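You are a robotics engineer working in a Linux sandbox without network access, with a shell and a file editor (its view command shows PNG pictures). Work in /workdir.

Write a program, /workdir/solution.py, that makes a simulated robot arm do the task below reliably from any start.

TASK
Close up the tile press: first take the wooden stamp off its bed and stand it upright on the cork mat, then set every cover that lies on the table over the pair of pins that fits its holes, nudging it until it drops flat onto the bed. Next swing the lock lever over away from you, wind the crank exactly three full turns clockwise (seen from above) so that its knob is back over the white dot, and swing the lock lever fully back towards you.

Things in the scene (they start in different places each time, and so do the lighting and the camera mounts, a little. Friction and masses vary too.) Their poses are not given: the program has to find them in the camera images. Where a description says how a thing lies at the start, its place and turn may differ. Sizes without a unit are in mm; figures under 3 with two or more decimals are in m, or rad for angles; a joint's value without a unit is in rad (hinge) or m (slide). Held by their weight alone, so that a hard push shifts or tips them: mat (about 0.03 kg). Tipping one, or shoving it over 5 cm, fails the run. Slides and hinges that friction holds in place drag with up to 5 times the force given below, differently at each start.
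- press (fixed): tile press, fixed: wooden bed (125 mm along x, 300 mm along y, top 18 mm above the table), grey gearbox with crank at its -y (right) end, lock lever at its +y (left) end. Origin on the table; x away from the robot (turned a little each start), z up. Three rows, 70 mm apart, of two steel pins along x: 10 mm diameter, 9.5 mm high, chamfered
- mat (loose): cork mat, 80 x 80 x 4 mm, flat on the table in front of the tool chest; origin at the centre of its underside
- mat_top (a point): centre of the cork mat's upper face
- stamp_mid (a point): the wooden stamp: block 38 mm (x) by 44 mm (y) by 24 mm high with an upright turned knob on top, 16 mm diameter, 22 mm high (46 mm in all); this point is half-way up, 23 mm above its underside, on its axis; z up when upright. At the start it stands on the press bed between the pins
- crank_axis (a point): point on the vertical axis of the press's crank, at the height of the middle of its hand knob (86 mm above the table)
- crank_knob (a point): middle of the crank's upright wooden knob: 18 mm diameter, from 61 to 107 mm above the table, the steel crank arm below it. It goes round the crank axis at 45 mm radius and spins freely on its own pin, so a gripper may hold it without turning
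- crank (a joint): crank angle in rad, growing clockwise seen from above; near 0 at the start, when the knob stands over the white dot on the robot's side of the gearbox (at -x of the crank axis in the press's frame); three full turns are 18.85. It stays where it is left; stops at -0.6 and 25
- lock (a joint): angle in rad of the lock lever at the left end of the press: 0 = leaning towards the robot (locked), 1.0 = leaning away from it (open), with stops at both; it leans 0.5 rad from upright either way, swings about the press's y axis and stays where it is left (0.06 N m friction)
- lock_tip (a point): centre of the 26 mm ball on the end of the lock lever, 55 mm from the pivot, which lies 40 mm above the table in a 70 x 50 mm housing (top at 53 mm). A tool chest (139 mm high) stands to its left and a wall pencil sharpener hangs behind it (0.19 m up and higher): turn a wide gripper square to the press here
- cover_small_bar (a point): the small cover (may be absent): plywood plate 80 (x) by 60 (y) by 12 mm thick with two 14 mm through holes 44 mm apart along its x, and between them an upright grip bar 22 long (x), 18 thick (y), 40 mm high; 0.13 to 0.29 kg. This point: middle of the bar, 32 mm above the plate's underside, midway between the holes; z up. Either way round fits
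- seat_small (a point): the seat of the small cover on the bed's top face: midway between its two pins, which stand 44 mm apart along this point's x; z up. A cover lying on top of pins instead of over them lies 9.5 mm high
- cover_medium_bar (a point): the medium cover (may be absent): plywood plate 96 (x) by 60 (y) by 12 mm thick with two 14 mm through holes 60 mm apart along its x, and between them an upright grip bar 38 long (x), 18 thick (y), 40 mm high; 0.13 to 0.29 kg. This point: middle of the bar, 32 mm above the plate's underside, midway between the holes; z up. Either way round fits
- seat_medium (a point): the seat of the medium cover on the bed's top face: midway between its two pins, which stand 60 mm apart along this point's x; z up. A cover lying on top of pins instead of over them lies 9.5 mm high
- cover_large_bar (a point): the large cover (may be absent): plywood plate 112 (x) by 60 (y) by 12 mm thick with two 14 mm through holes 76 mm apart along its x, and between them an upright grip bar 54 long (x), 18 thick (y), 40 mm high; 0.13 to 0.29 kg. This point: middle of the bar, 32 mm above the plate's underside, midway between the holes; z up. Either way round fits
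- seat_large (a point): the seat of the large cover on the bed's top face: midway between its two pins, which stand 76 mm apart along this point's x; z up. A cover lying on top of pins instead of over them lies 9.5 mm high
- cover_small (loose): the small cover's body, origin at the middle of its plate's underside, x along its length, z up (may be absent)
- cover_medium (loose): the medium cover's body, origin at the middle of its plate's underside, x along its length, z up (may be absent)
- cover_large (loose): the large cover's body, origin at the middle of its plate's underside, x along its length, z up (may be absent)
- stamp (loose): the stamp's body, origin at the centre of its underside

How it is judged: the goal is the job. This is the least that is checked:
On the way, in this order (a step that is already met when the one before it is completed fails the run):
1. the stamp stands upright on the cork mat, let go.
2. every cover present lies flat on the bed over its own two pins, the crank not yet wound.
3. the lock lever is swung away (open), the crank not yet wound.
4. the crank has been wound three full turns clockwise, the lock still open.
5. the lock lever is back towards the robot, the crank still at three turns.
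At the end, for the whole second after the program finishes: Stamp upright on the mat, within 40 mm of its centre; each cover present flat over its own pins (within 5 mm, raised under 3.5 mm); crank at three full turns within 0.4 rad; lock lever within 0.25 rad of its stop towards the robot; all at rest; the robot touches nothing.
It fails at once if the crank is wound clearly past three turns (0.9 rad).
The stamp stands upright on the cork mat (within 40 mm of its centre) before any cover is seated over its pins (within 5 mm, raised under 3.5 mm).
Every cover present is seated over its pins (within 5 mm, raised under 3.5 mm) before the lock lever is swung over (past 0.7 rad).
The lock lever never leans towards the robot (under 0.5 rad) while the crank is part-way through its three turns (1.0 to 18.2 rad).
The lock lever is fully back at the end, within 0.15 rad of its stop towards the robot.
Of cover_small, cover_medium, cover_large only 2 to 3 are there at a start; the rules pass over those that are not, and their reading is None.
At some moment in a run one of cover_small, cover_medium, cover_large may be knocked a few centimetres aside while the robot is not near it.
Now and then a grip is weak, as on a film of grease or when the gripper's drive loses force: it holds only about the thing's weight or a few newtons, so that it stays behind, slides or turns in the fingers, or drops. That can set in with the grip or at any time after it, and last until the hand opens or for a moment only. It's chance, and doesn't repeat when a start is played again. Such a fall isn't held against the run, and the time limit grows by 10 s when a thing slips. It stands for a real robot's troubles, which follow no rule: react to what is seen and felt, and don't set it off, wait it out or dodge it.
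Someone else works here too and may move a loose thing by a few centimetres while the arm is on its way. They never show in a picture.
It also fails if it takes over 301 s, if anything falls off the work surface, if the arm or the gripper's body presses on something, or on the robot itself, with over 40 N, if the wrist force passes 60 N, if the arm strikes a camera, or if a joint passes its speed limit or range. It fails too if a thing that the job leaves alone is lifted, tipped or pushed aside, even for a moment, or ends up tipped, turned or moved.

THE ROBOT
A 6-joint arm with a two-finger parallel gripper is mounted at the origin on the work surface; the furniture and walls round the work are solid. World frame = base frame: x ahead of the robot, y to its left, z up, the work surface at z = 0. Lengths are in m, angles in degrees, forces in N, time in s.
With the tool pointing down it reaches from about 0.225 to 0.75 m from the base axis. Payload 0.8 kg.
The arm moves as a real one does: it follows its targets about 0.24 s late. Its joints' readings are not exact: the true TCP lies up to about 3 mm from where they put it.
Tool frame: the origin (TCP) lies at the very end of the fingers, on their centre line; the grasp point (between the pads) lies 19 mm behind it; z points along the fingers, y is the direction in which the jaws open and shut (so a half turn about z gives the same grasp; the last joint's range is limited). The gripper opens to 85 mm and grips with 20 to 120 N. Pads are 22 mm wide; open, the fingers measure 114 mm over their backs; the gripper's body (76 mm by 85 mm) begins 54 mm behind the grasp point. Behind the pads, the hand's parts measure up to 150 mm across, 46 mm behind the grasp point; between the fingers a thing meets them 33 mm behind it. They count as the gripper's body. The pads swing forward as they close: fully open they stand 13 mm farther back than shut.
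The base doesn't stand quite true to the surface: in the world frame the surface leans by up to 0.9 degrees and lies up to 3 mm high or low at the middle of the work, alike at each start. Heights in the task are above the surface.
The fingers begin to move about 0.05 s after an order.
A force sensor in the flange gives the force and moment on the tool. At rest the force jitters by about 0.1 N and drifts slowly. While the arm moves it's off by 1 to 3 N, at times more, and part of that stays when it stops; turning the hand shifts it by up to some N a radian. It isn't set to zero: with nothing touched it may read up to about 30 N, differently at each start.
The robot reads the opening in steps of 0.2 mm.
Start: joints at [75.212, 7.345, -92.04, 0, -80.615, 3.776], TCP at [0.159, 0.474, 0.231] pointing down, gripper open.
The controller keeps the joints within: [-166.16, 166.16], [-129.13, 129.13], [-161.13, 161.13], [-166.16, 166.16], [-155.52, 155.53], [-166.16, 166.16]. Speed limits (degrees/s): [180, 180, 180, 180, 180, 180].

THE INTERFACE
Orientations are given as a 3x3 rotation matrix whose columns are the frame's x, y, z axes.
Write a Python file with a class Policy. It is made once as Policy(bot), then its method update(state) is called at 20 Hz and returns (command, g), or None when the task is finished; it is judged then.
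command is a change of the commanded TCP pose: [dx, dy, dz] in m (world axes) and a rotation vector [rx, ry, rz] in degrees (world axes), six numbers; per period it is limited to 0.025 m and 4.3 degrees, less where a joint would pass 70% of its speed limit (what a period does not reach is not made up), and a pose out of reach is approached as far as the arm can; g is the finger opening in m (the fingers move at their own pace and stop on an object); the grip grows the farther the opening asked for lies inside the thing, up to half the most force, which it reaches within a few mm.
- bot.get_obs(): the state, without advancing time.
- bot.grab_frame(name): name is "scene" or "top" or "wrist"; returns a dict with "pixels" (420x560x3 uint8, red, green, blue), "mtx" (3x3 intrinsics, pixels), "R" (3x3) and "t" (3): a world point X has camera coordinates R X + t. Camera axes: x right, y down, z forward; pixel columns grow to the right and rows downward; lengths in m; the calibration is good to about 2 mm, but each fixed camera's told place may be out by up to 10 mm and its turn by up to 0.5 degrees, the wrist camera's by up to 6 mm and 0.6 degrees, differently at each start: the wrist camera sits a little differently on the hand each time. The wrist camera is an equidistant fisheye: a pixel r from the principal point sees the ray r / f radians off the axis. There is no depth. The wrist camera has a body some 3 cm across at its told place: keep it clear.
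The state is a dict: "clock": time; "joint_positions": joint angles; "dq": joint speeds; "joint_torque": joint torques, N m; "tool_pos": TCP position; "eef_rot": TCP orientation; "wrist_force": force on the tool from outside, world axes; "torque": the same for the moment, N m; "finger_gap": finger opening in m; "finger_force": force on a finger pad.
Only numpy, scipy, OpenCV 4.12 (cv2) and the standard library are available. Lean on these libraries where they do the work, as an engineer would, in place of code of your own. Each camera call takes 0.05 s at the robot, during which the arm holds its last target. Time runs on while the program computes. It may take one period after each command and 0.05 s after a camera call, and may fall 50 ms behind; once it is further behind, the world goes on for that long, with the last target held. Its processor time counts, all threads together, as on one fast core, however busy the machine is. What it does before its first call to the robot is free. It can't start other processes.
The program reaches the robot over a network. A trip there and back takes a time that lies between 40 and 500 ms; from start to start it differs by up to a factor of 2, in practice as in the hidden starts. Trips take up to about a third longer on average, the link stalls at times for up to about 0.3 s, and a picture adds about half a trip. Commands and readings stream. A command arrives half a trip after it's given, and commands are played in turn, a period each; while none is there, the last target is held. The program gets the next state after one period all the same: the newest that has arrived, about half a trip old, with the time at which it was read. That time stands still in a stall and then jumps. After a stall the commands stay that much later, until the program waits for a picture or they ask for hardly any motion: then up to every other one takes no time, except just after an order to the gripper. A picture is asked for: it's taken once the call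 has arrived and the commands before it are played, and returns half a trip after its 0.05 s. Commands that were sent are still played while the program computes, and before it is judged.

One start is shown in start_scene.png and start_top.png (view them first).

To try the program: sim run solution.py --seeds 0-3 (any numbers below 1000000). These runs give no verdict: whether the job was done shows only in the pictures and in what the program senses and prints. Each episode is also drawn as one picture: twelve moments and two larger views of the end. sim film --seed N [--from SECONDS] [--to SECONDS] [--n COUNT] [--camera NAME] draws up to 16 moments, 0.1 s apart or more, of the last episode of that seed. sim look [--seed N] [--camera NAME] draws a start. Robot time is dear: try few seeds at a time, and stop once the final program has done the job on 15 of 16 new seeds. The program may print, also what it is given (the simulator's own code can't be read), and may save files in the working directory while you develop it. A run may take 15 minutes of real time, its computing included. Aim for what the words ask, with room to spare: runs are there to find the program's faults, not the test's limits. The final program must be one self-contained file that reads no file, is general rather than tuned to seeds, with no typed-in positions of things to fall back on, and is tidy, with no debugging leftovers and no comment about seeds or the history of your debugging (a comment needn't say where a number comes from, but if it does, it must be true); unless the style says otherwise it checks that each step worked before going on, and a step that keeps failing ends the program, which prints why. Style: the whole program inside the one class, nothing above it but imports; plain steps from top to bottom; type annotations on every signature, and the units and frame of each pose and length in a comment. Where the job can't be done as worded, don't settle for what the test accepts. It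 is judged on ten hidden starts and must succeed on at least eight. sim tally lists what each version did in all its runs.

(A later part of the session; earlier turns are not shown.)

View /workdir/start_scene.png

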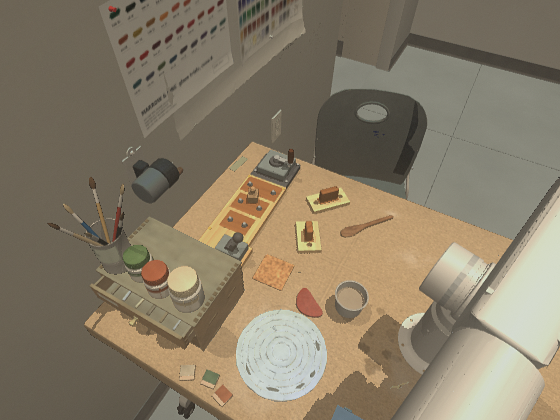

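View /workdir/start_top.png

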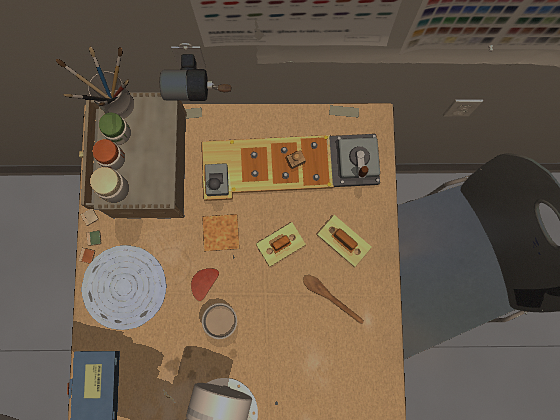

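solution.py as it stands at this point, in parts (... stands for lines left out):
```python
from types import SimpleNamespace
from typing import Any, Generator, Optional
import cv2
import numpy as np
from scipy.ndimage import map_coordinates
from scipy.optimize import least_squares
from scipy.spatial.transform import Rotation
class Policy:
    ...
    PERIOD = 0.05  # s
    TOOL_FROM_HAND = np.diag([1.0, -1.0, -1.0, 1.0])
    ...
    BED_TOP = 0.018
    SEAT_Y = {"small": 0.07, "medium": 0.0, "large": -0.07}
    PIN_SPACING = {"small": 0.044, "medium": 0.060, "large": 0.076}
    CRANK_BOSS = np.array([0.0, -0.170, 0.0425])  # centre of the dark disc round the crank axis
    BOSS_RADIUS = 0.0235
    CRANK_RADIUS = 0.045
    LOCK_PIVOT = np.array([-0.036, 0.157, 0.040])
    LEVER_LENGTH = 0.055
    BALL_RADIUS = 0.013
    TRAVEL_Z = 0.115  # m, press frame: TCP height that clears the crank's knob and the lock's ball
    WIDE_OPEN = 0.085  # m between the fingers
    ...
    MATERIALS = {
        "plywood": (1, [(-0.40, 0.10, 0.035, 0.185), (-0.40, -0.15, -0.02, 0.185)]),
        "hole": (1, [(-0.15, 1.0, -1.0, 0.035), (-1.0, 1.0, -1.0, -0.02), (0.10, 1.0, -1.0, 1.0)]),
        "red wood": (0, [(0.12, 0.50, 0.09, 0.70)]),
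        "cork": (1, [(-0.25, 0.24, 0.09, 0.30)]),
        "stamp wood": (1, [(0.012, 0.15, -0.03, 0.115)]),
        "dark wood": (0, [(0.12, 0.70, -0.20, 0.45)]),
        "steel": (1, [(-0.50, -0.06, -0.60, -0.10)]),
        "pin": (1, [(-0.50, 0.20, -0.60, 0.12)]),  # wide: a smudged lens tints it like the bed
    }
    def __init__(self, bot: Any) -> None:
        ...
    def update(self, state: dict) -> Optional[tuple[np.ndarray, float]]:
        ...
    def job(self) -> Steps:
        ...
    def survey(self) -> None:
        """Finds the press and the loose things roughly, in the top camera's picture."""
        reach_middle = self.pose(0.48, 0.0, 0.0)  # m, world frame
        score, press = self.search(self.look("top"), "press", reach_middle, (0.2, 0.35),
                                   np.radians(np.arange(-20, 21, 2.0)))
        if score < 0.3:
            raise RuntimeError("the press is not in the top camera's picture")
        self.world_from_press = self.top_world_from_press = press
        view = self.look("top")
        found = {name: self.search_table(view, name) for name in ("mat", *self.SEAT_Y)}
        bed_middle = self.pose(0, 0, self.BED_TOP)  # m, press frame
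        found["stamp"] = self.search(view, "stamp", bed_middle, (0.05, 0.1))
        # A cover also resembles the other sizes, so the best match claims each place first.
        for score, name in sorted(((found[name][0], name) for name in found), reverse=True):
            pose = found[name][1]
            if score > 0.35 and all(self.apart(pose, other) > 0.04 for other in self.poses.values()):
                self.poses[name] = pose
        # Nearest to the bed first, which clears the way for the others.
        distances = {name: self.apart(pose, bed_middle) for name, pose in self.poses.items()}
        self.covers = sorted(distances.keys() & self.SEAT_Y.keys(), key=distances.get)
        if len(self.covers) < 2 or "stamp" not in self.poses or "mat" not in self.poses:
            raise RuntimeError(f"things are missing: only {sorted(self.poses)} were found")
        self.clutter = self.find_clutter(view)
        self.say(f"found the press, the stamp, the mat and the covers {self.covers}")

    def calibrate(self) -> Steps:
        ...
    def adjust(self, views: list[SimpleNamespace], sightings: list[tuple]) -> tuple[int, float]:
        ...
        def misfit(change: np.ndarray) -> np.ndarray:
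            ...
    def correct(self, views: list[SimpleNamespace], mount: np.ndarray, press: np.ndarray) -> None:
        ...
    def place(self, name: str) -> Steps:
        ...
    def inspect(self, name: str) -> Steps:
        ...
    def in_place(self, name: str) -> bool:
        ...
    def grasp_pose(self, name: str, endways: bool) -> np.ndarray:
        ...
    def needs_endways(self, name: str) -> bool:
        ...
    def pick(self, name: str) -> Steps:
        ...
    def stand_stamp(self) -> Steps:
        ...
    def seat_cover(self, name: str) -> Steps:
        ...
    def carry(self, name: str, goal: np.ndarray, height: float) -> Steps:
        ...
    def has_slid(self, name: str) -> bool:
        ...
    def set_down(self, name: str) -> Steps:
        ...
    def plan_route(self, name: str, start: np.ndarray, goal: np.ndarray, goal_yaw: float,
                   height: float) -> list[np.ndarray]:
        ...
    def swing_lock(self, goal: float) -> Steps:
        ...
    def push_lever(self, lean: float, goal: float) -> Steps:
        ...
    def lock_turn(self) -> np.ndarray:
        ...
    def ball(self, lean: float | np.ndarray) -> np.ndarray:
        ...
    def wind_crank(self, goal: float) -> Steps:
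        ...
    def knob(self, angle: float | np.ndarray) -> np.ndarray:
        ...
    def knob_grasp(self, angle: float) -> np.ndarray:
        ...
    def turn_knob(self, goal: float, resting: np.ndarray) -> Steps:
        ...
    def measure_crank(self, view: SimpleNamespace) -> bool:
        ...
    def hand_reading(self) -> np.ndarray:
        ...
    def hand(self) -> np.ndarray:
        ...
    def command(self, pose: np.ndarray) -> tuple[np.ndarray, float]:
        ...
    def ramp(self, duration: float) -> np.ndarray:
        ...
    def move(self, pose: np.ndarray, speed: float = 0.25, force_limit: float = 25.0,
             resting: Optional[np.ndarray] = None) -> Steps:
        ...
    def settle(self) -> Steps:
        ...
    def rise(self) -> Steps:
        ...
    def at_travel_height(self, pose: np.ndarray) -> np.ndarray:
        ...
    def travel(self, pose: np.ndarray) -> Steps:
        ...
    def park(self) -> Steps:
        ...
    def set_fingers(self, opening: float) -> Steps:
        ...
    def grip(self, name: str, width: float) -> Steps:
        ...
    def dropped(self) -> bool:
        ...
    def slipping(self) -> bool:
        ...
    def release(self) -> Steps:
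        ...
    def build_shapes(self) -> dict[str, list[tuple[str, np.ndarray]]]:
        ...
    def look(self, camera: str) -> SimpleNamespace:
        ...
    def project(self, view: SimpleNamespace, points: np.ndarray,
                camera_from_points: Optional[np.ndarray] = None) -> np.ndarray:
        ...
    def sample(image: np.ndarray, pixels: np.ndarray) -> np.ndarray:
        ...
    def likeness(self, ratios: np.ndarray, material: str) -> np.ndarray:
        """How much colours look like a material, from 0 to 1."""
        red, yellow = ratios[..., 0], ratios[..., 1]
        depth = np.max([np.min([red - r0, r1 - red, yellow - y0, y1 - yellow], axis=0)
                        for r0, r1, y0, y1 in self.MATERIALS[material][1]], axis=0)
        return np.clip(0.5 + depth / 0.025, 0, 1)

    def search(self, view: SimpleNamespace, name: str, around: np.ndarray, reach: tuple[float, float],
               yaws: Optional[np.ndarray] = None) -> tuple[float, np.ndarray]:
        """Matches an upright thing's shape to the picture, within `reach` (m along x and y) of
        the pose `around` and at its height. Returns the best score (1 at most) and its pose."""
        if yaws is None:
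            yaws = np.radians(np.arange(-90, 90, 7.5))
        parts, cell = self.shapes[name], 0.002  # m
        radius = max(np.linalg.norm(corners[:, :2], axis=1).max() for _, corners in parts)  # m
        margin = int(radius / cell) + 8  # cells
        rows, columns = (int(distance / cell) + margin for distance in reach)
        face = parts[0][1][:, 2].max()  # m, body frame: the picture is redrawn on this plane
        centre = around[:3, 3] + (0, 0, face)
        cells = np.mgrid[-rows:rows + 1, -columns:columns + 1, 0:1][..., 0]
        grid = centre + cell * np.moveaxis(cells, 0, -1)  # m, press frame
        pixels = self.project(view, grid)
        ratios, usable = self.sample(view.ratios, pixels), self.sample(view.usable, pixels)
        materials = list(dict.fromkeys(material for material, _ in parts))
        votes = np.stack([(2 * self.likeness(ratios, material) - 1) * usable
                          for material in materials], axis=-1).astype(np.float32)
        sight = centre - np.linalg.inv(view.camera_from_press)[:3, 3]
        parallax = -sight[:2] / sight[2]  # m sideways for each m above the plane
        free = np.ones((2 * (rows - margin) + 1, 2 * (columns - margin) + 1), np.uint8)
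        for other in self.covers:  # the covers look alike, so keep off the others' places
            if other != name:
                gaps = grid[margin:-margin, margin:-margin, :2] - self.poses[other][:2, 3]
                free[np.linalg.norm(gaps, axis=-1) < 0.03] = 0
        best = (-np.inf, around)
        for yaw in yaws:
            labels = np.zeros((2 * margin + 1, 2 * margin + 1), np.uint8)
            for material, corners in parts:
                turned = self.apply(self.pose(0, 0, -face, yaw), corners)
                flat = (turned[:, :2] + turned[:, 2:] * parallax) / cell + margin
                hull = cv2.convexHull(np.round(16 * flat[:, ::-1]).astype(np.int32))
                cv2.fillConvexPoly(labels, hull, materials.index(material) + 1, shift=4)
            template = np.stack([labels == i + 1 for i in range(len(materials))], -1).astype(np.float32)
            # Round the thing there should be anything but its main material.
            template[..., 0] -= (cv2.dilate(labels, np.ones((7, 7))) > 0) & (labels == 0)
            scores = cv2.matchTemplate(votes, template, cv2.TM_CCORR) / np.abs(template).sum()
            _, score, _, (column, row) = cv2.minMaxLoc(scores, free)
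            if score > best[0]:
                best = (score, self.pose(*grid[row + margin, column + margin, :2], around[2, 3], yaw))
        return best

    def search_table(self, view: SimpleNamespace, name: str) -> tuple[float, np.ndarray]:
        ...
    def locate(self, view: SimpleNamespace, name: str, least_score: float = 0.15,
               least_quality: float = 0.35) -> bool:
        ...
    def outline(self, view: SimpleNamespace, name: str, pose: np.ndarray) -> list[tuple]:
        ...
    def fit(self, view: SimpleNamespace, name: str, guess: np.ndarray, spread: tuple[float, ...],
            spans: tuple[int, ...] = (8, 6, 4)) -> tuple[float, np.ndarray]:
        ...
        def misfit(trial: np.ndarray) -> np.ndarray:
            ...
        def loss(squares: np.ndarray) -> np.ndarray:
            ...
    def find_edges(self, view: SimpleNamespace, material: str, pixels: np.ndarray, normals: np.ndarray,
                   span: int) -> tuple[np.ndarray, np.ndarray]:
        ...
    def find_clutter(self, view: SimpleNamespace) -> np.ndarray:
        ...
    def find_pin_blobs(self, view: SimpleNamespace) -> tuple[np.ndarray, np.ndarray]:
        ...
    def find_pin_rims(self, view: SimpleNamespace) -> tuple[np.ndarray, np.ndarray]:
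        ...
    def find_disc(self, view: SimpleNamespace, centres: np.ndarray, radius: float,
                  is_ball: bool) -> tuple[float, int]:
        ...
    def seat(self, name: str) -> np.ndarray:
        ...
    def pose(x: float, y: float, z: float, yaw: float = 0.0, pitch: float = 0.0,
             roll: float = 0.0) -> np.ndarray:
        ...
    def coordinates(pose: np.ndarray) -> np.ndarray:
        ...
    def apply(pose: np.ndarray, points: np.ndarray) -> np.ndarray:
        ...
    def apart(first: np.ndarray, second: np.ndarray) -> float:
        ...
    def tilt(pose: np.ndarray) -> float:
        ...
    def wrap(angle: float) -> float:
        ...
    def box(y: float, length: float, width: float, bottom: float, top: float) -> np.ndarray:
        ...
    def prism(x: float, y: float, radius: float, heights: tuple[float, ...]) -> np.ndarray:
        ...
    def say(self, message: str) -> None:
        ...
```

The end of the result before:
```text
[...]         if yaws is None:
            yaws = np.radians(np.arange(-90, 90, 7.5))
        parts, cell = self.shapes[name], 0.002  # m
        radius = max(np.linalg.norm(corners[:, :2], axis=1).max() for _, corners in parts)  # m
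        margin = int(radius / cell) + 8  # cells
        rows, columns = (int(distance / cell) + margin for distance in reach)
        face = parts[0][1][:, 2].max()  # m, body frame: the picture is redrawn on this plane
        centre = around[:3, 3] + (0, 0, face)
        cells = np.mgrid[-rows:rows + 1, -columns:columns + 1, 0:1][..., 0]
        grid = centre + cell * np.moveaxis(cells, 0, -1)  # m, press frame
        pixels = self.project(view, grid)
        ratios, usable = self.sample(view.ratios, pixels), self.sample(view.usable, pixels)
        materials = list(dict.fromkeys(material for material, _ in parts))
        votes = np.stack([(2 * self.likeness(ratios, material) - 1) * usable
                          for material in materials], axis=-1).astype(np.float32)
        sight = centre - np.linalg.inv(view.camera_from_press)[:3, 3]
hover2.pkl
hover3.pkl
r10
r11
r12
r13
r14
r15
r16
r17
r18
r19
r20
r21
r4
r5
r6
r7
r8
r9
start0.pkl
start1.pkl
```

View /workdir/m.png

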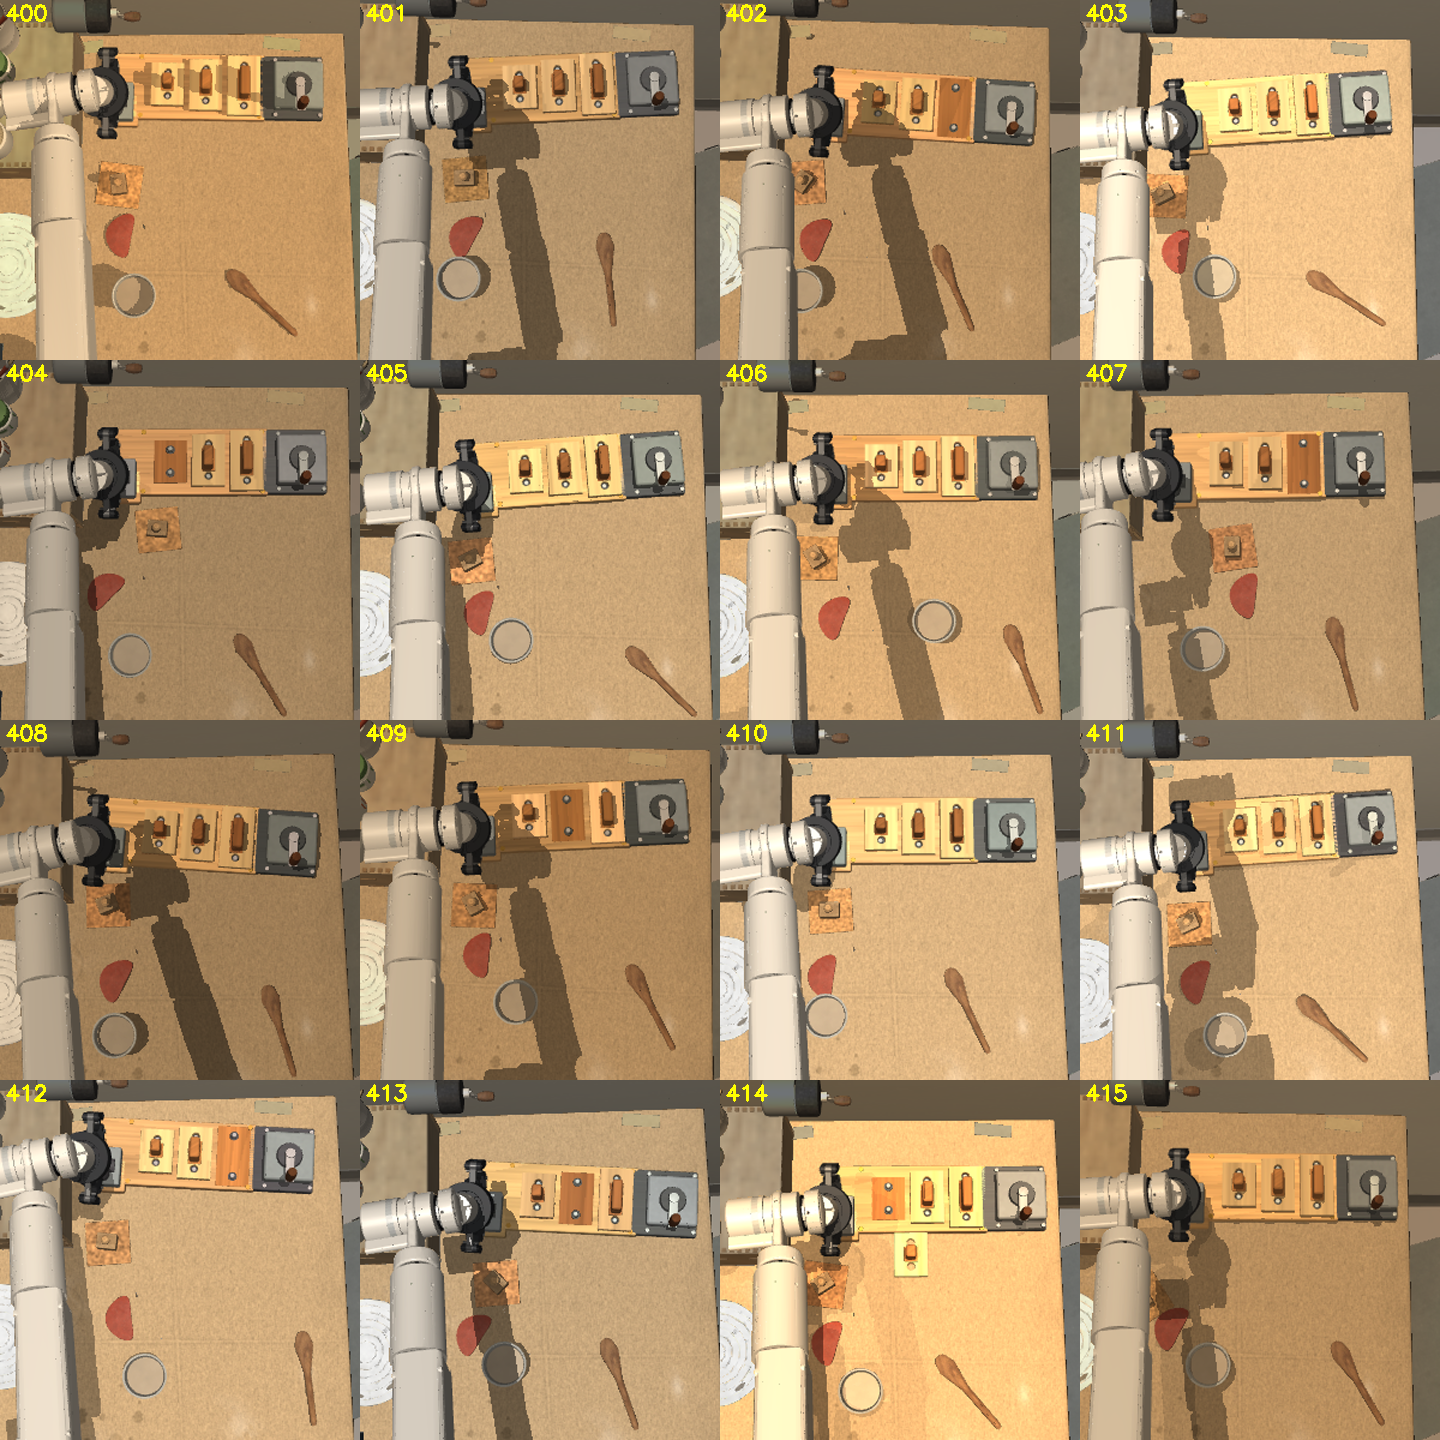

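```bash
cd /workdir && sim look --seed 414 --camera top; ls pics/look_* | wc -l; ls pics | grep look | tail -30; cat off.py; sim --help 2>&1 | head -30
```

```text
picture: /workdir/pics/look_21.png
21
look_1.png
look_10.png
look_11.png
look_12.png
look_13.png
look_14.png
look_15.png
look_16.png
look_17.png
look_18.png
look_19.png
look_2.png
look_20.png
look_21.png
look_3.png
look_4.png
look_5.png
look_6.png
look_7.png
look_8.png
look_9.png
import pickle,glob,time,cv2,numpy as np
from solution import Policy
np.set_printoptions(precision=4,suppress=True,linewidth=170)
class Bot:
    def __init__(s,st): s.st=st; s.f=None
    def get_obs(s): return s.st
    def grab_frame(s,n): return s.f
def draw(p,view,img,name,pose,k=1):
    for m,_,px,n in p.outline(view,name,pose):
        for u in px: cv2.circle(img,tuple(np.round((u+.5)*k-.5).astype(int)),0 if k==1 else 1,(0,255,0) if m!='red wood' else (255,255,0),-1)
def C(P): c=Policy.coordinates(P); return np.r_[c[:3]*1000,np.degrees(c[3:])].round(1)
usage: sim [-h] {run,look,film,tally} ...

positional arguments:
  {run,look,film,tally}

options:
  -h, --help            show this help message and exit
```

```bash
cd /workdir && cat > t11.py <<'E'
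from off import *
import sys
fr,log=pickle.load(open('data/hover2.pkl','rb'))
def load(f):
    b=Bot(log[0][0]); b.f=dict(fr[0]); im=cv2.imread(f); b.f['pixels']=im[...,::-1].copy(); return b,im
if __name__=='__main__':
    b,im=load('pics/look_21.png'); print(im.shape)
    p=Policy(b); p.survey(); v=p.look('top'); print(p.table_colour)
    p.covers=[]
    for n in ('mat','small','medium','large'):
        s,P=p.search_table(v,n); print(n,round(s,3),C(P))
    L=[im]+[cv2.cvtColor((255*p.likeness(v.ratios,m)).astype(np.uint8),8) for m in('plywood','hole','red wood')]
    L=[cv2.resize(x[130:330,200:440],None,fx=3,fy=3,interpolation=0) for x in L]
    cv2.imwrite('m.png',np.vstack([np.hstack(L[:2]),np.hstack(L[2:])]))
E
python3 t11.py
```

View /workdir/m.png

```text
(420, 560, 3)
   0.0 s  found the press, the stamp, the mat and the covers ['large', 'medium']
{'top': array([0.196, 0.38 ], dtype=float32)}
mat 0.834 [-150.   186.     0.    -7.5    0.     0. ]
small 0.67 [-156.    28.     0.    67.5    0.     0. ]
medium 0.796 [-276.  -166.     0.   -52.5    0.     0. ]
large 0.823 [-150.    42.     0.    67.5    0.     0. ]
```

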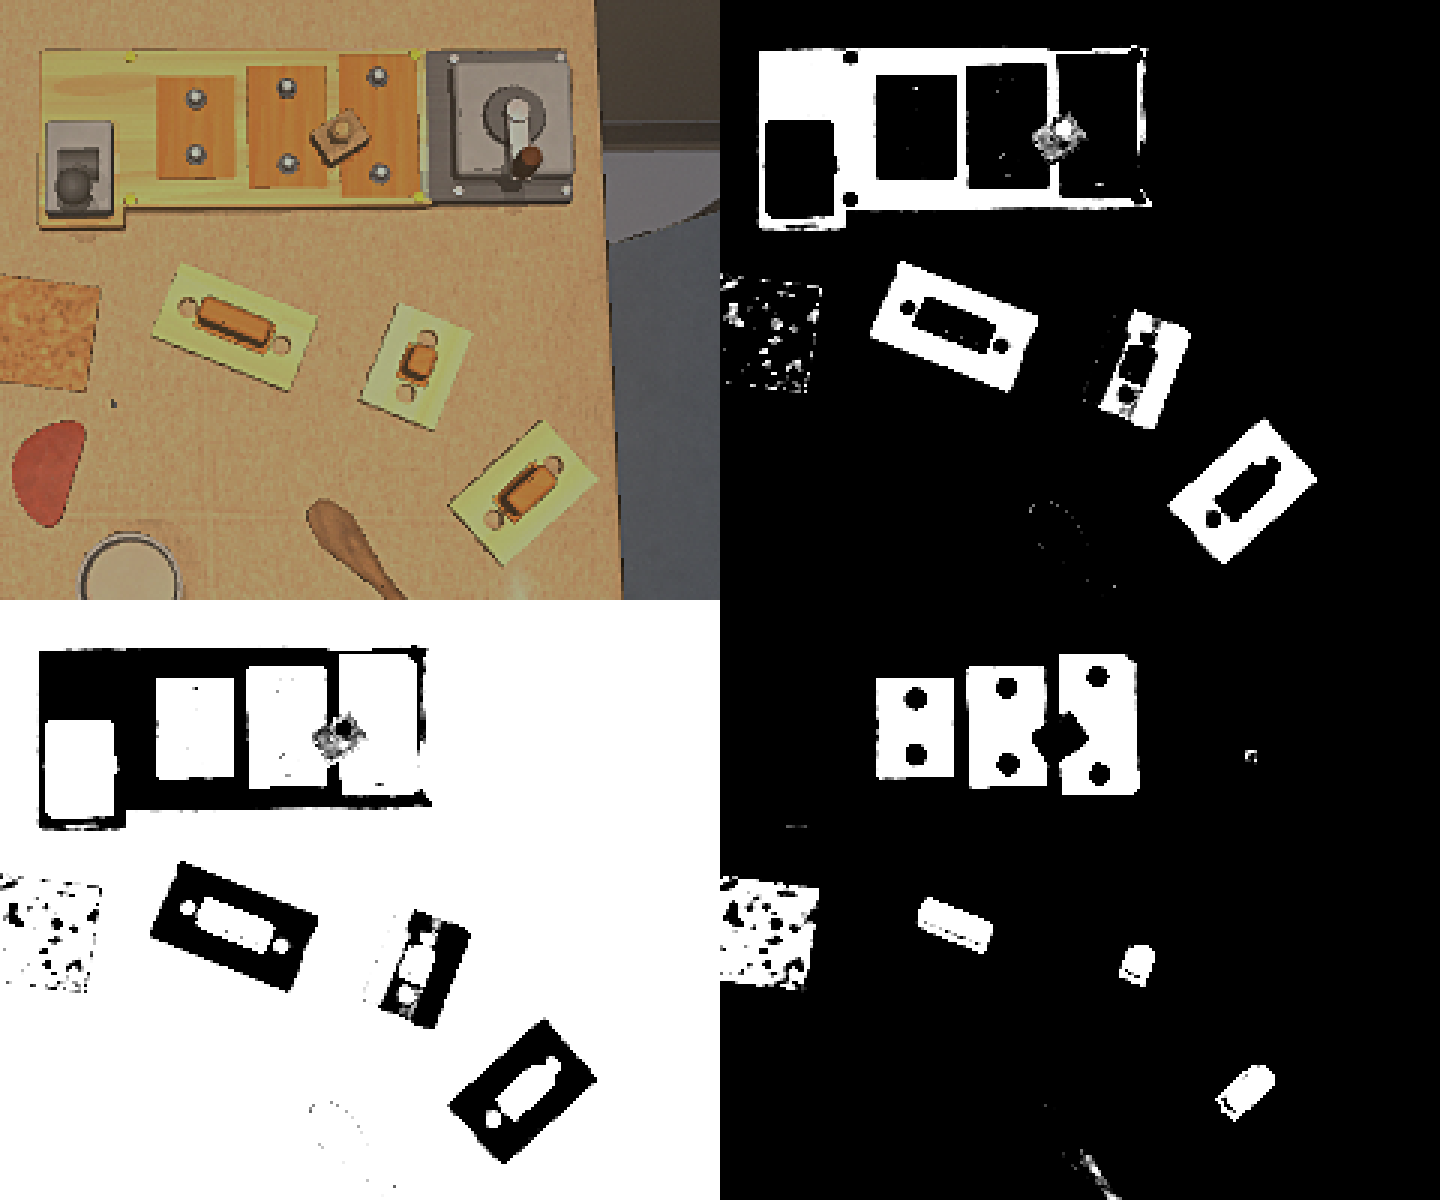

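```bash
cd /workdir && mkdir -p looks && cp pics/look_21.png looks/414.png && time (for s in $(seq 400 413) 415 $(seq 500 579); do f=$(sim look --seed $s --camera top | awk '{print $2}'); cp $f looks/$s.png; done); ls looks | wc -l
```

```text
96

real	3m49.531s
user	0m3.109s
sys	0m0.771s
```

```bash
cd /workdir && cat > t12.py <<'E'
from t11 import *
from multiprocessing import Pool
cv2.setNumThreads(1)
def one(f):
    b,im=load(f); p=Policy(b); p.say=lambda m:0
    try: p.survey(); old=list(p.covers)
    except RuntimeError as e: old=[str(e)]
    v=p.look('top'); keep=dict(p.poses); p.covers=[]; left=['small','medium','large']; o=[]
    while left:
        r={n:p.search_table(v,n) for n in left}; n=max(r,key=lambda n:r[n][0]); left.remove(n)
        o.append((n,round(r[n][0],2),C(r[n][1])[:2].astype(int).tolist())); p.poses[n]=r[n][1]; p.covers.append(n)
    ms=p.search_table(v,'mat')[0]; ss=p.search(v,'stamp',p.pose(0,0,.018),(.05,.1))[0]
    return f,old,o,round(ms,2),round(ss,2),int((im[200:330,250:400,2]>253).mean()*100)
if __name__=='__main__':
    with Pool(4) as P:
        for r in P.map(one,sorted(glob.glob('looks/*'))): print(r[0][6:9],len(r[1]),*r[2:])
E
nproc; python3 t12.py
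```

```text
4
400 3 [('small', 0.8, [-250, -202]), ('large', 0.79, [-160, 22]), ('medium', 0.78, [-206, -88])] 0.83 0.73 0
401 3 [('small', 0.82, [-244, -154]), ('large', 0.8, [-194, 74]), ('medium', 0.78, [-154, -40])] 0.86 0.83 0
402 2 [('medium', 0.83, [-194, -114]), ('small', 0.79, [-154, 24]), ('large', 0.23, [-218, -132])] 0.8 0.78 0
403 3 [('large', 0.79, [-194, -184]), ('medium', 0.76, [-188, -60]), ('small', 0.75, [-180, 42])] 0.81 0.73 0
404 2 [('medium', 0.8, [-134, -202]), ('large', 0.77, [-158, -64]), ('small', 0.33, [-160, -94])] 0.83 0.78 0
405 3 [('medium', 0.81, [-122, -34]), ('large', 0.8, [-238, -122]), ('small', 0.78, [-152, -186])] 0.84 0.77 0
406 3 [('large', 0.78, [-172, 28]), ('small', 0.78, [-142, -182]), ('medium', 0.77, [-196, -92])] 0.86 0.74 0
407 2 [('medium', 0.85, [-120, -184]), ('small', 0.85, [-164, -66]), ('large', 0.19, [-120, -214])] 0.85 0.78 0
408 3 [('medium', 0.82, [-202, -224]), ('large', 0.81, [-156, -88]), ('small', 0.79, [-132, -2])] 0.84 0.85 0
409 2 [('large', 0.87, [-162, -118]), ('small', 0.83, [-176, 54]), ('medium', 0.4, [-30, 80])] 0.86 0.78 0
410 3 [('medium', 0.8, [-150, -68]), ('small', 0.79, [-154, 50]), ('large', 0.78, [-166, -188])] 0.83 0.77 0
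411 3 [('large', 0.81, [-182, 46]), ('medium', 0.8, [-252, -154]), ('small', 0.78, [-140, -78])] 0.83 0.71 0
412 2 [('medium', 0.81, [-148, -104]), ('small', 0.78, [-194, 12]), ('large', 0.2, [-172, -124])] 0.82 0.74 0
413 2 [('small', 0.87, [-140, -40]), ('large', 0.82, [-204, -170]), ('medium', 0.34, [-180, -152])] 0.86 0.83 0
414 2 [('large', 0.82, [-150, 42]), ('medium', 0.8, [-276, -166]), ('small', 0.45, [-182, -92])] 0.83 0.79 0
415 3 [('small', 0.86, [-210, -170]), ('medium', 0.85, [-186, -46]), ('large', 0.79, [-178, 52])] 0.92 0.78 0
500 3 [('medium', 0.82, [-154, 16]), ('large', 0.81, [-156, -102]), ('small', 0.8, [-226, -210])] 0.89 0.8 0
501 2 [('large', 0.76, [-170, -84]), ('medium', 0.76, [-284, -184]), ('small', 0.36, [-200, -78])] 0.83 0.78 0
502 3 [('small', 0.83, [-188, -170]), ('large', 0.81, [-158, 52]), ('medium', 0.78, [-140, -74])] 0.85 0.82 0
503 2 [('medium', 0.81, [-178, -8]), ('small', 0.79, [-252, -158]), ('large', 0.31, [-30, 72])] 0.8 0.74 0
504 2 [('small', 0.78, [-288, -178]), ('medium', 0.76, [-162, -142]), ('large', 0.2, [-134, -154])] 0.8 0.8 0
505 3 [('medium', 0.84, [-150, -68]), ('large', 0.83, [-180, 32]), ('small', 0.81, [-166, -180])] 0.92 0.77 0
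506 3 [('medium', 0.81, [-160, 54]), ('small', 0.79, [-248, -172]), ('large', 0.79, [-140, -94])] 0.88 0.77 0
507 2 [('small', 0.82, [-190, -176]), ('medium', 0.82, [-218, -60]), ('large', 0.2, [-188, -60])] 0.9 0.74 0
508 3 [('medium', 0.77, [-172, -28]), ('large', 0.76, [-148, -168]), ('small', 0.76, [-254, -198])] 0.82 0.8 0
509 3 [('small', 0.85, [-142, -46]), ('medium', 0.84, [-212, -152]), ('large', 0.8, [-160, 68])] 0.88 0.77 0
510 2 [('small', 0.83, [-170, -160]), ('medium', 0.8, [-134, 22]), ('large', 0.31, [-32, 16])] 0.85 0.82 0
511 2 [('medium', 0.81, [-194, -36]), ('large', 0.78, [-210, -146]), ('small', 0.34, [-30, 72])] 0.83 0.74 0
512 3 [('large', 0.82, [-152, -72]), ('small', 0.81, [-210, -196]), ('medium', 0.8, [-142, 36])] 0.83 0.75 0
513 2 [('large', 0.83, [-206, -82]), ('small', 0.8, [-138, -170]), ('medium', 0.37, [-28, 80])] 0.86 0.84 0
514 2 [('medium', 0.74, [-154, -46]), ('large', 0.69, [-206, -166]), ('small', 0.33, [-234, -178])] 0.86 0.81 0
515 2 [('large', 0.84, [-138, -86]), ('small', 0.82, [-240, -166]), ('medium', 0.33, [-130, -56])] 0.87 0.74 0
516 2 [('medium', 0.82, [-274, -180]), ('small', 0.78, [-158, -160]), ('large', 0.22, [-286, -152])] 0.85 0.69 0
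517 2 [('medium', 0.83, [-162, -34]), ('large', 0.81, [-286, -236]), ('small', 0.33, [-316, -238])] 0.87 0.78 0
518 3 [('large', 0.79, [-166, -198]), ('small', 0.79, [-146, 50]), ('medium', 0.78, [-162, -60])] 0.85 0.71 0
519 2 [('medium', 0.86, [-200, -82]), ('large', 0.85, [-144, 48]), ('small', 0.36, [-132, 76])] 0.84 0.83 0
520 3 [('medium', 0.84, [-150, -76]), ('small', 0.81, [-168, 78]), ('large', 0.81, [-232, -174])] 0.87 0.84 0
521 2 [('large', 0.8, [-168, -194]), ('medium', 0.79, [-128, -30]), ('small', 0.36, [-144, -174])] 0.85 0.77 0
522 3 [('large', 0.82, [-200, -218]), ('medium', 0.81, [-172, 2]), ('small', 0.79, [-144, -120])] 0.87 0.77 0
523 2 [('large', 0.79, [-170, -24]), ('medium', 0.78, [-302, -166]), ('small', 0.36, [-150, 0])] 0.81 0.79 0
524 3 [('medium', 0.78, [-172, -178]), ('small', 0.77, [-152, -66]), ('large', 0.76, [-166, 42])] 0.83 0.71 0
525 2 [('large', 0.82, [-150, -54]), ('medium', 0.81, [-256, -184]), ('small', 0.36, [-162, -82])] 0.85 0.65 0
526 2 [('medium', 0.79, [-162, 34]), ('small', 0.78, [-208, -136]), ('large', 0.33, [-32, 72])] 0.85 0.84 0
527 2 [('medium', 0.81, [-154, -128]), ('large', 0.8, [-148, 8]), ('small', 0.33, [-152, -22])] 0.84 0.71 0
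528 2 [('small', 0.82, [-240, -102]), ('large', 0.8, [-282, -220]), ('medium', 0.38, [-32, 80])] 0.85 0.78 0
529 3 [('large', 0.83, [-164, -58]), ('medium', 0.83, [-180, 46]), ('small', 0.8, [-128, -172])] 0.82 0.73 0
530 3 [('large', 0.82, [-152, -80]), ('medium', 0.81, [-194, 28]), ('small', 0.81, [-210, -188])] 0.85 0.83 0
531 3 [('small', 0.8, [-168, 70]), ('medium', 0.8, [-186, -66]), ('large', 0.76, [-170, -192])] 0.85 0.77 0
532 3 [('large', 0.8, [-164, -28]), ('small', 0.78, [-158, -136]), ('medium', 0.77, [-140, 90])] 0.81 0.85 0
533 2 [('small', 0.81, [-150, -128]), ('large', 0.79, [-244, -36]), ('medium', 0.37, [-32, 80])] 0.82 0.81 0
534 3 [('small', 0.83, [-142, -120]), ('medium', 0.82, [-246, -174]), ('large', 0.78, [-170, 28])] 0.88 0.79 0
535 2 [('medium', 0.81, [-266, -194]), ('small', 0.79, [-188, -60]), ('large', 0.26, [-26, 74])] 0.86 0.82 0
536 3 [('medium', 0.81, [-174, 70]), ('small', 0.8, [-186, -42]), ('large', 0.75, [-166, -142])] 0.86 0.79 0
537 2 [('large', 0.83, [-168, -62]), ('medium', 0.82, [-172, 68]), ('small', 0.38, [-150, -86])] 0.82 0.84 0
538 3 [('large', 0.87, [-160, -196]), ('small', 0.81, [-132, -104]), ('medium', 0.79, [-162, 22])] 0.89 0.8 0
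539 3 [('medium', 0.82, [-192, -96]), ('large', 0.81, [-172, -206]), ('small', 0.8, [-132, 36])] 0.87 0.72 0
540 2 [('small', 0.83, [-140, 36]), ('medium', 0.8, [-200, -112]), ('large', 0.21, [-172, -124])] 0.84 0.77 0
541 3 [('medium', 0.81, [-164, 44]), ('small', 0.8, [-262, -180]), ('large', 0.79, [-148, -88])] 0.85 0.8 0
542 3 [('small', 0.79, [-150, -124]), ('large', 0.78, [-202, -26]), ('medium', 0.77, [-248, -204])] 0.84 0.75 0
543 2 [('large', 0.84, [-214, -172]), ('medium', 0.79, [-188, -44]), ('small', 0.37, [-184, -176])] 0.83 0.75 0
544 2 [('large', 0.78, [-184, -68]), ('small', 0.77, [-192, -196]), ('medium', 0.34, [-214, -60])] 0.85 0.79 0
545 3 [('medium', 0.82, [-288, -144]), ('large', 0.77, [-174, -132]), ('small', 0.77, [-142, 36])] 0.84 0.68 0
546 3 [('medium', 0.83, [-190, -78]), ('small', 0.8, [-160, 68]), ('large', 0.75, [-204, -192])] 0.86 0.74 0
547 2 [('large', 0.82, [-156, -64]), ('medium', 0.82, [-164, -194]), ('small', 0.36, [-186, -66])] 0.85 0.73 0
548 2 [('small', 0.81, [-202, -158]), ('large', 0.79, [-158, 24]), ('medium', 0.35, [-184, 6])] 0.88 0.75 0
549 3 [('medium', 0.81, [-214, -168]), ('large', 0.81, [-120, -50]), ('small', 0.8, [-140, 70])] 0.85 0.83 0
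550 3 [('small', 0.81, [-162, -66]), ('large', 0.79, [-158, 40]), ('medium', 0.79, [-162, -172])] 0.82 0.78 0
551 2 [('small', 0.8, [-154, -8]), ('medium', 0.77, [-212, -142]), ('large', 0.27, [-32, 72])] 0.87 0.77 0
552 3 [('medium', 0.8, [-212, -154]), ('small', 0.79, [-152, -36]), ('large', 0.79, [-152, 66])] 0.85 0.79 0
553 2 [('medium', 0.75, [-168, -52]), ('large', 0.7, [-300, -184]), ('small', 0.32, [-270, -188])] 0.77 0.76 0
554 2 [('small', 0.81, [-148, -100]), ('large', 0.8, [-272, -148]), ('medium', 0.32, [-272, -178])] 0.86 0.82 0
555 3 [('large', 0.84, [-184, -174]), ('medium', 0.84, [-146, -36]), ('small', 0.82, [-186, 72])] 0.88 0.82 0
556 3 [('medium', 0.83, [-178, 28]), ('small', 0.82, [-186, -72]), ('large', 0.79, [-176, -176])] 0.87 0.83 0
557 2 [('small', 0.81, [-204, -172]), ('medium', 0.8, [-146, -12]), ('large', 0.31, [-28, 72])] 0.87 0.75 0
558 3 [('small', 0.83, [-224, 18]), ('large', 0.82, [-142, -230]), ('medium', 0.81, [-138, -98])] 0.84 0.77 0
559 3 [('small', 0.8, [-148, -184]), ('medium', 0.79, [-140, 52]), ('large', 0.76, [-162, -56])] 0.8 0.74 0
560 3 [('small', 0.81, [-142, -84]), ('medium', 0.79, [-160, 28]), ('large', 0.77, [-182, -188])] 0.85 0.7 0
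561 2 [('medium', 0.77, [-148, 4]), ('large', 0.73, [-178, -146]), ('small', 0.33, [-208, -154])] 0.84 0.83 0
562 2 [('medium', 0.83, [-228, -128]), ('small', 0.81, [-140, -56]), ('large', 0.24, [24, 82])] 0.87 0.77 0
563 2 [('medium', 0.75, [-140, -24]), ('large', 0.73, [-234, -170]), ('small', 0.31, [-240, -140])] 0.79 0.74 0
564 2 [('medium', 0.89, [-226, -146]), ('small', 0.83, [-148, -42]), ('large', 0.27, [-202, -164])] 0.89 0.78 0
565 3 [('small', 0.84, [-174, -46]), ('large', 0.82, [-174, 66]), ('medium', 0.76, [-182, -160])] 0.88 0.84 0
566 2 [('medium', 0.85, [-204, -48]), ('large', 0.8, [-172, -170]), ('small', 0.36, [-188, -144])] 0.85 0.79 0
567 3 [('large', 0.82, [-150, -152]), ('medium', 0.8, [-150, 2]), ('small', 0.78, [-270, -174])] 0.86 0.79 0
568 2 [('medium', 0.78, [-256, -146]), ('large', 0.76, [-156, -48]), ('small', 0.37, [-130, -64])] 0.84 0.81 0
569 3 [('large', 0.79, [-184, 56]), ('medium', 0.77, [-190, -42]), ('small', 0.75, [-138, -156])] 0.75 0.81 0
570 2 [('large', 0.8, [-154, 4]), ('medium', 0.8, [-188, -150]), ('small', 0.37, [-184, 0])] 0.87 0.85 0
571 2 [('large', 0.76, [-138, -168]), ('small', 0.75, [-128, 16]), ('medium', 0.3, [-114, -150])] 0.83 0.72 0
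572 2 [('medium', 0.85, [-222, -72]), ('small', 0.82, [-174, 48]), ('large', 0.25, [-250, -84])] 0.9 0.77 0
573 3 [('small', 0.83, [-132, -76]), ('medium', 0.82, [-162, 32]), ('large', 0.78, [-146, -200])] 0.89 0.75 0
574 3 [('small', 0.84, [-154, 64]), ('medium', 0.8, [-168, -52]), ('large', 0.8, [-156, -164])] 0.85 0.75 0
575 3 [('large', 0.81, [-184, -174]), ('small', 0.81, [-158, 50]), ('medium', 0.79, [-184, -58])] 0.86 0.77 0
576 2 [('medium', 0.81, [-160, -62]), ('small', 0.78, [-232, -134]), ('large', 0.34, [-30, 72])] 0.83 0.82 0
577 2 [('large', 0.83, [-148, -68]), ('small', 0.83, [-192, -206]), ('medium', 0.37, [-164, -42])] 0.85 0.82 0
578 2 [('small', 0.82, [-224, -164]), ('medium', 0.82, [-140, -38]), ('large', 0.19, [-148, -68])] 0.85 0.79 0
579 3 [('small', 0.8, [-146, -78]), ('large', 0.76, [-184, 34]), ('medium', 0.76, [-208, -198])] 0.82 0.8 0
```

```bash
cd /workdir && python3 - <<'E'
s=open('solution.py').read()
a=s.index('        view = self.look("top")\n        found = {name: self.search_table')
b=s.index('        # Nearest to the bed first')
s=s[:a]+'''        view = self.look("top")
        self.clutter = self.find_clutter(view)
        bed_middle = self.pose(0, 0, self.BED_TOP)  # m, press frame
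        found = {"stamp": self.search(view, "stamp", bed_middle, (0.05, 0.1)),
                 "mat": self.search_table(view, "mat")}
        self.poses = {name: pose for name, (score, pose) in found.items() if score > 0.35}
        # A cover resembles the bed and the other sizes, so the bed and then each best match are
        # painted out before looking for the rest.
        self.paint_out(view, self.box(0, 0.135, 0.4, 0, self.BED_TOP))  # m, press frame
        for _ in self.SEAT_Y:
            found = {name: self.search_table(view, name) for name in self.SEAT_Y if name not in self.poses}
            name, (score, pose) = max(found.items(), key=lambda item: item[1][0])
            if score < 0.2:
                break
            self.poses[name] = pose
            self.paint_out(view, self.apply(pose, self.shapes[name][0][1]))
'''+s[b:]
s=s.replace('''were found")
        self.clutter = self.find_clutter(view)
''','''were found")
''')
s=s.replace('''    def search(self, view''','''    def paint_out(self, view: SimpleNamespace, corners: np.ndarray) -> None:
        """Paints the table's colour over a convex shape with these corners (m, press frame)."""
        hull = cv2.convexHull(np.round(self.project(view, corners)).astype(np.int32))
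        cv2.fillConvexPoly(view.ratios, hull, (0.0, 0.0))

    def search(self, view''')
open('solution.py','w').write(s)
E
cat > t13.py <<'E'
from t11 import *
from multiprocessing import Pool
import final_a
cv2.setNumThreads(1)
def one(f):
    b,im=load(f); q=final_a.Policy(b); q.say=lambda m:0; q.survey()
    p=Policy(b); p.say=lambda m:0; L=[]; st=p.search_table
    def w(v,n):
        r=st(v,n); L.append((n,r[0])); return r
    p.search_table=w; t=time.process_time(); p.survey(); t=time.process_time()-t
    last=dict(L); same=p.covers==q.covers and max(np.abs(p.poses[n]-q.poses[n]).max() for n in q.poses)<.0025
    return f[6:9],same,min(last[n] for n in p.covers),max([last[n] for n in p.SEAT_Y if n not in p.covers],default=-9),t
if __name__=='__main__':
    with Pool(4) as P: R=P.map(one,sorted(glob.glob('looks/*')))
    print('differ',[r for r in R if not r[1]]); print('present',sorted((round(r[2],2),r[0]) for r in R)[:5]); print('absent',sorted((round(r[3],2),r[0]) for r in R)[-5:]); print(max(r[4] for r in R))
    b,im=load('looks/414.png'); p=Policy(b); p.survey(); v=p.look('top')
    print(im[250,322:358:3]); print(v.ratios[250,318:358:2].round(2).T)
E
python3 t13.py
```

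```text
differ [('414', False, 0.44647374749183655, -9, 1.762583263999999), ('521', False, 0.3380441963672638, -9, 1.7147723839999998)]
present [(0.34, '521'), (0.45, '414'), (0.69, '514'), (0.7, '553'), (0.73, '561')]
absent [(0.06, '503'), (0.06, '526'), (0.07, '551'), (0.07, '572'), (0.18, '525')]
1.9364383540000034
   0.0 s  found the press, the stamp, the mat and the covers ['large', 'small', 'medium']
[[102 149 174]
 [100 143 141]
 [127 175 172]
 [128 177 173]
 [ 36  75 131]
 [ 52 112 182]
 [ 54 111 173]
 [ 51 103 178]
 [110 182 174]
 [107 175 171]
 [121 177 172]
 [ 92 135 174]]
[[-0.01 -0.01 -0.01 -0.01 -0.21 -0.21 -0.22 -0.19  0.21  0.25  0.21  0.21  0.22  0.19 -0.21 -0.2  -0.21 -0.22 -0.05 -0.02]
 [-0.    0.01  0.    0.01 -0.04 -0.05 -0.05 -0.03  0.18  0.26  0.35  0.35  0.32  0.24  0.13  0.13  0.07  0.02  0.    0.  ]]
```

```bash
cd /workdir && cat > t14.py <<'E'
from t11 import *
o=[]
for s in sys.argv[1:]:
    b,im=load(f'looks/{s}.png'); p=Policy(b); st=p.search_table; V=[]
    def w(v,n):
        r=st(v,n); V.append((v,n,r)); return r
    p.search_table=w; p.survey(); v,n,r=V[-1]; print(n,r[0],C(r[1]))
    cv2.circle(im,tuple(p.project(v,r[1][:3,3]).astype(int)),3,(255,0,255),1)
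    L=[im]+[cv2.cvtColor((255*p.likeness(v.ratios,m)).astype(np.uint8),8) for m in('plywood','red wood')]
    o.append(np.hstack([cv2.resize(x[100:360,140:440],None,fx=1.6,fy=1.6,interpolation=0) for x in L]))
cv2.imwrite('m.png',np.vstack(o))
E
python3 t14.py 521 525 571
```

View /workdir/m.png

```text
   0.0 s  found the press, the stamp, the mat and the covers ['medium', 'small', 'large']
small 0.3380441963672638 [-158.  130.    0.  -90.    0.    0.]
   0.0 s  found the press, the stamp, the mat and the covers ['large', 'medium']
small 0.18135085701942444 [-162.   196.     0.     7.5    0.     0. ]
   0.0 s  found the press, the stamp, the mat and the covers ['small', 'large']
medium -0.015047603286802769 [-128.   168.     0.   -82.5    0.     0. ]
```

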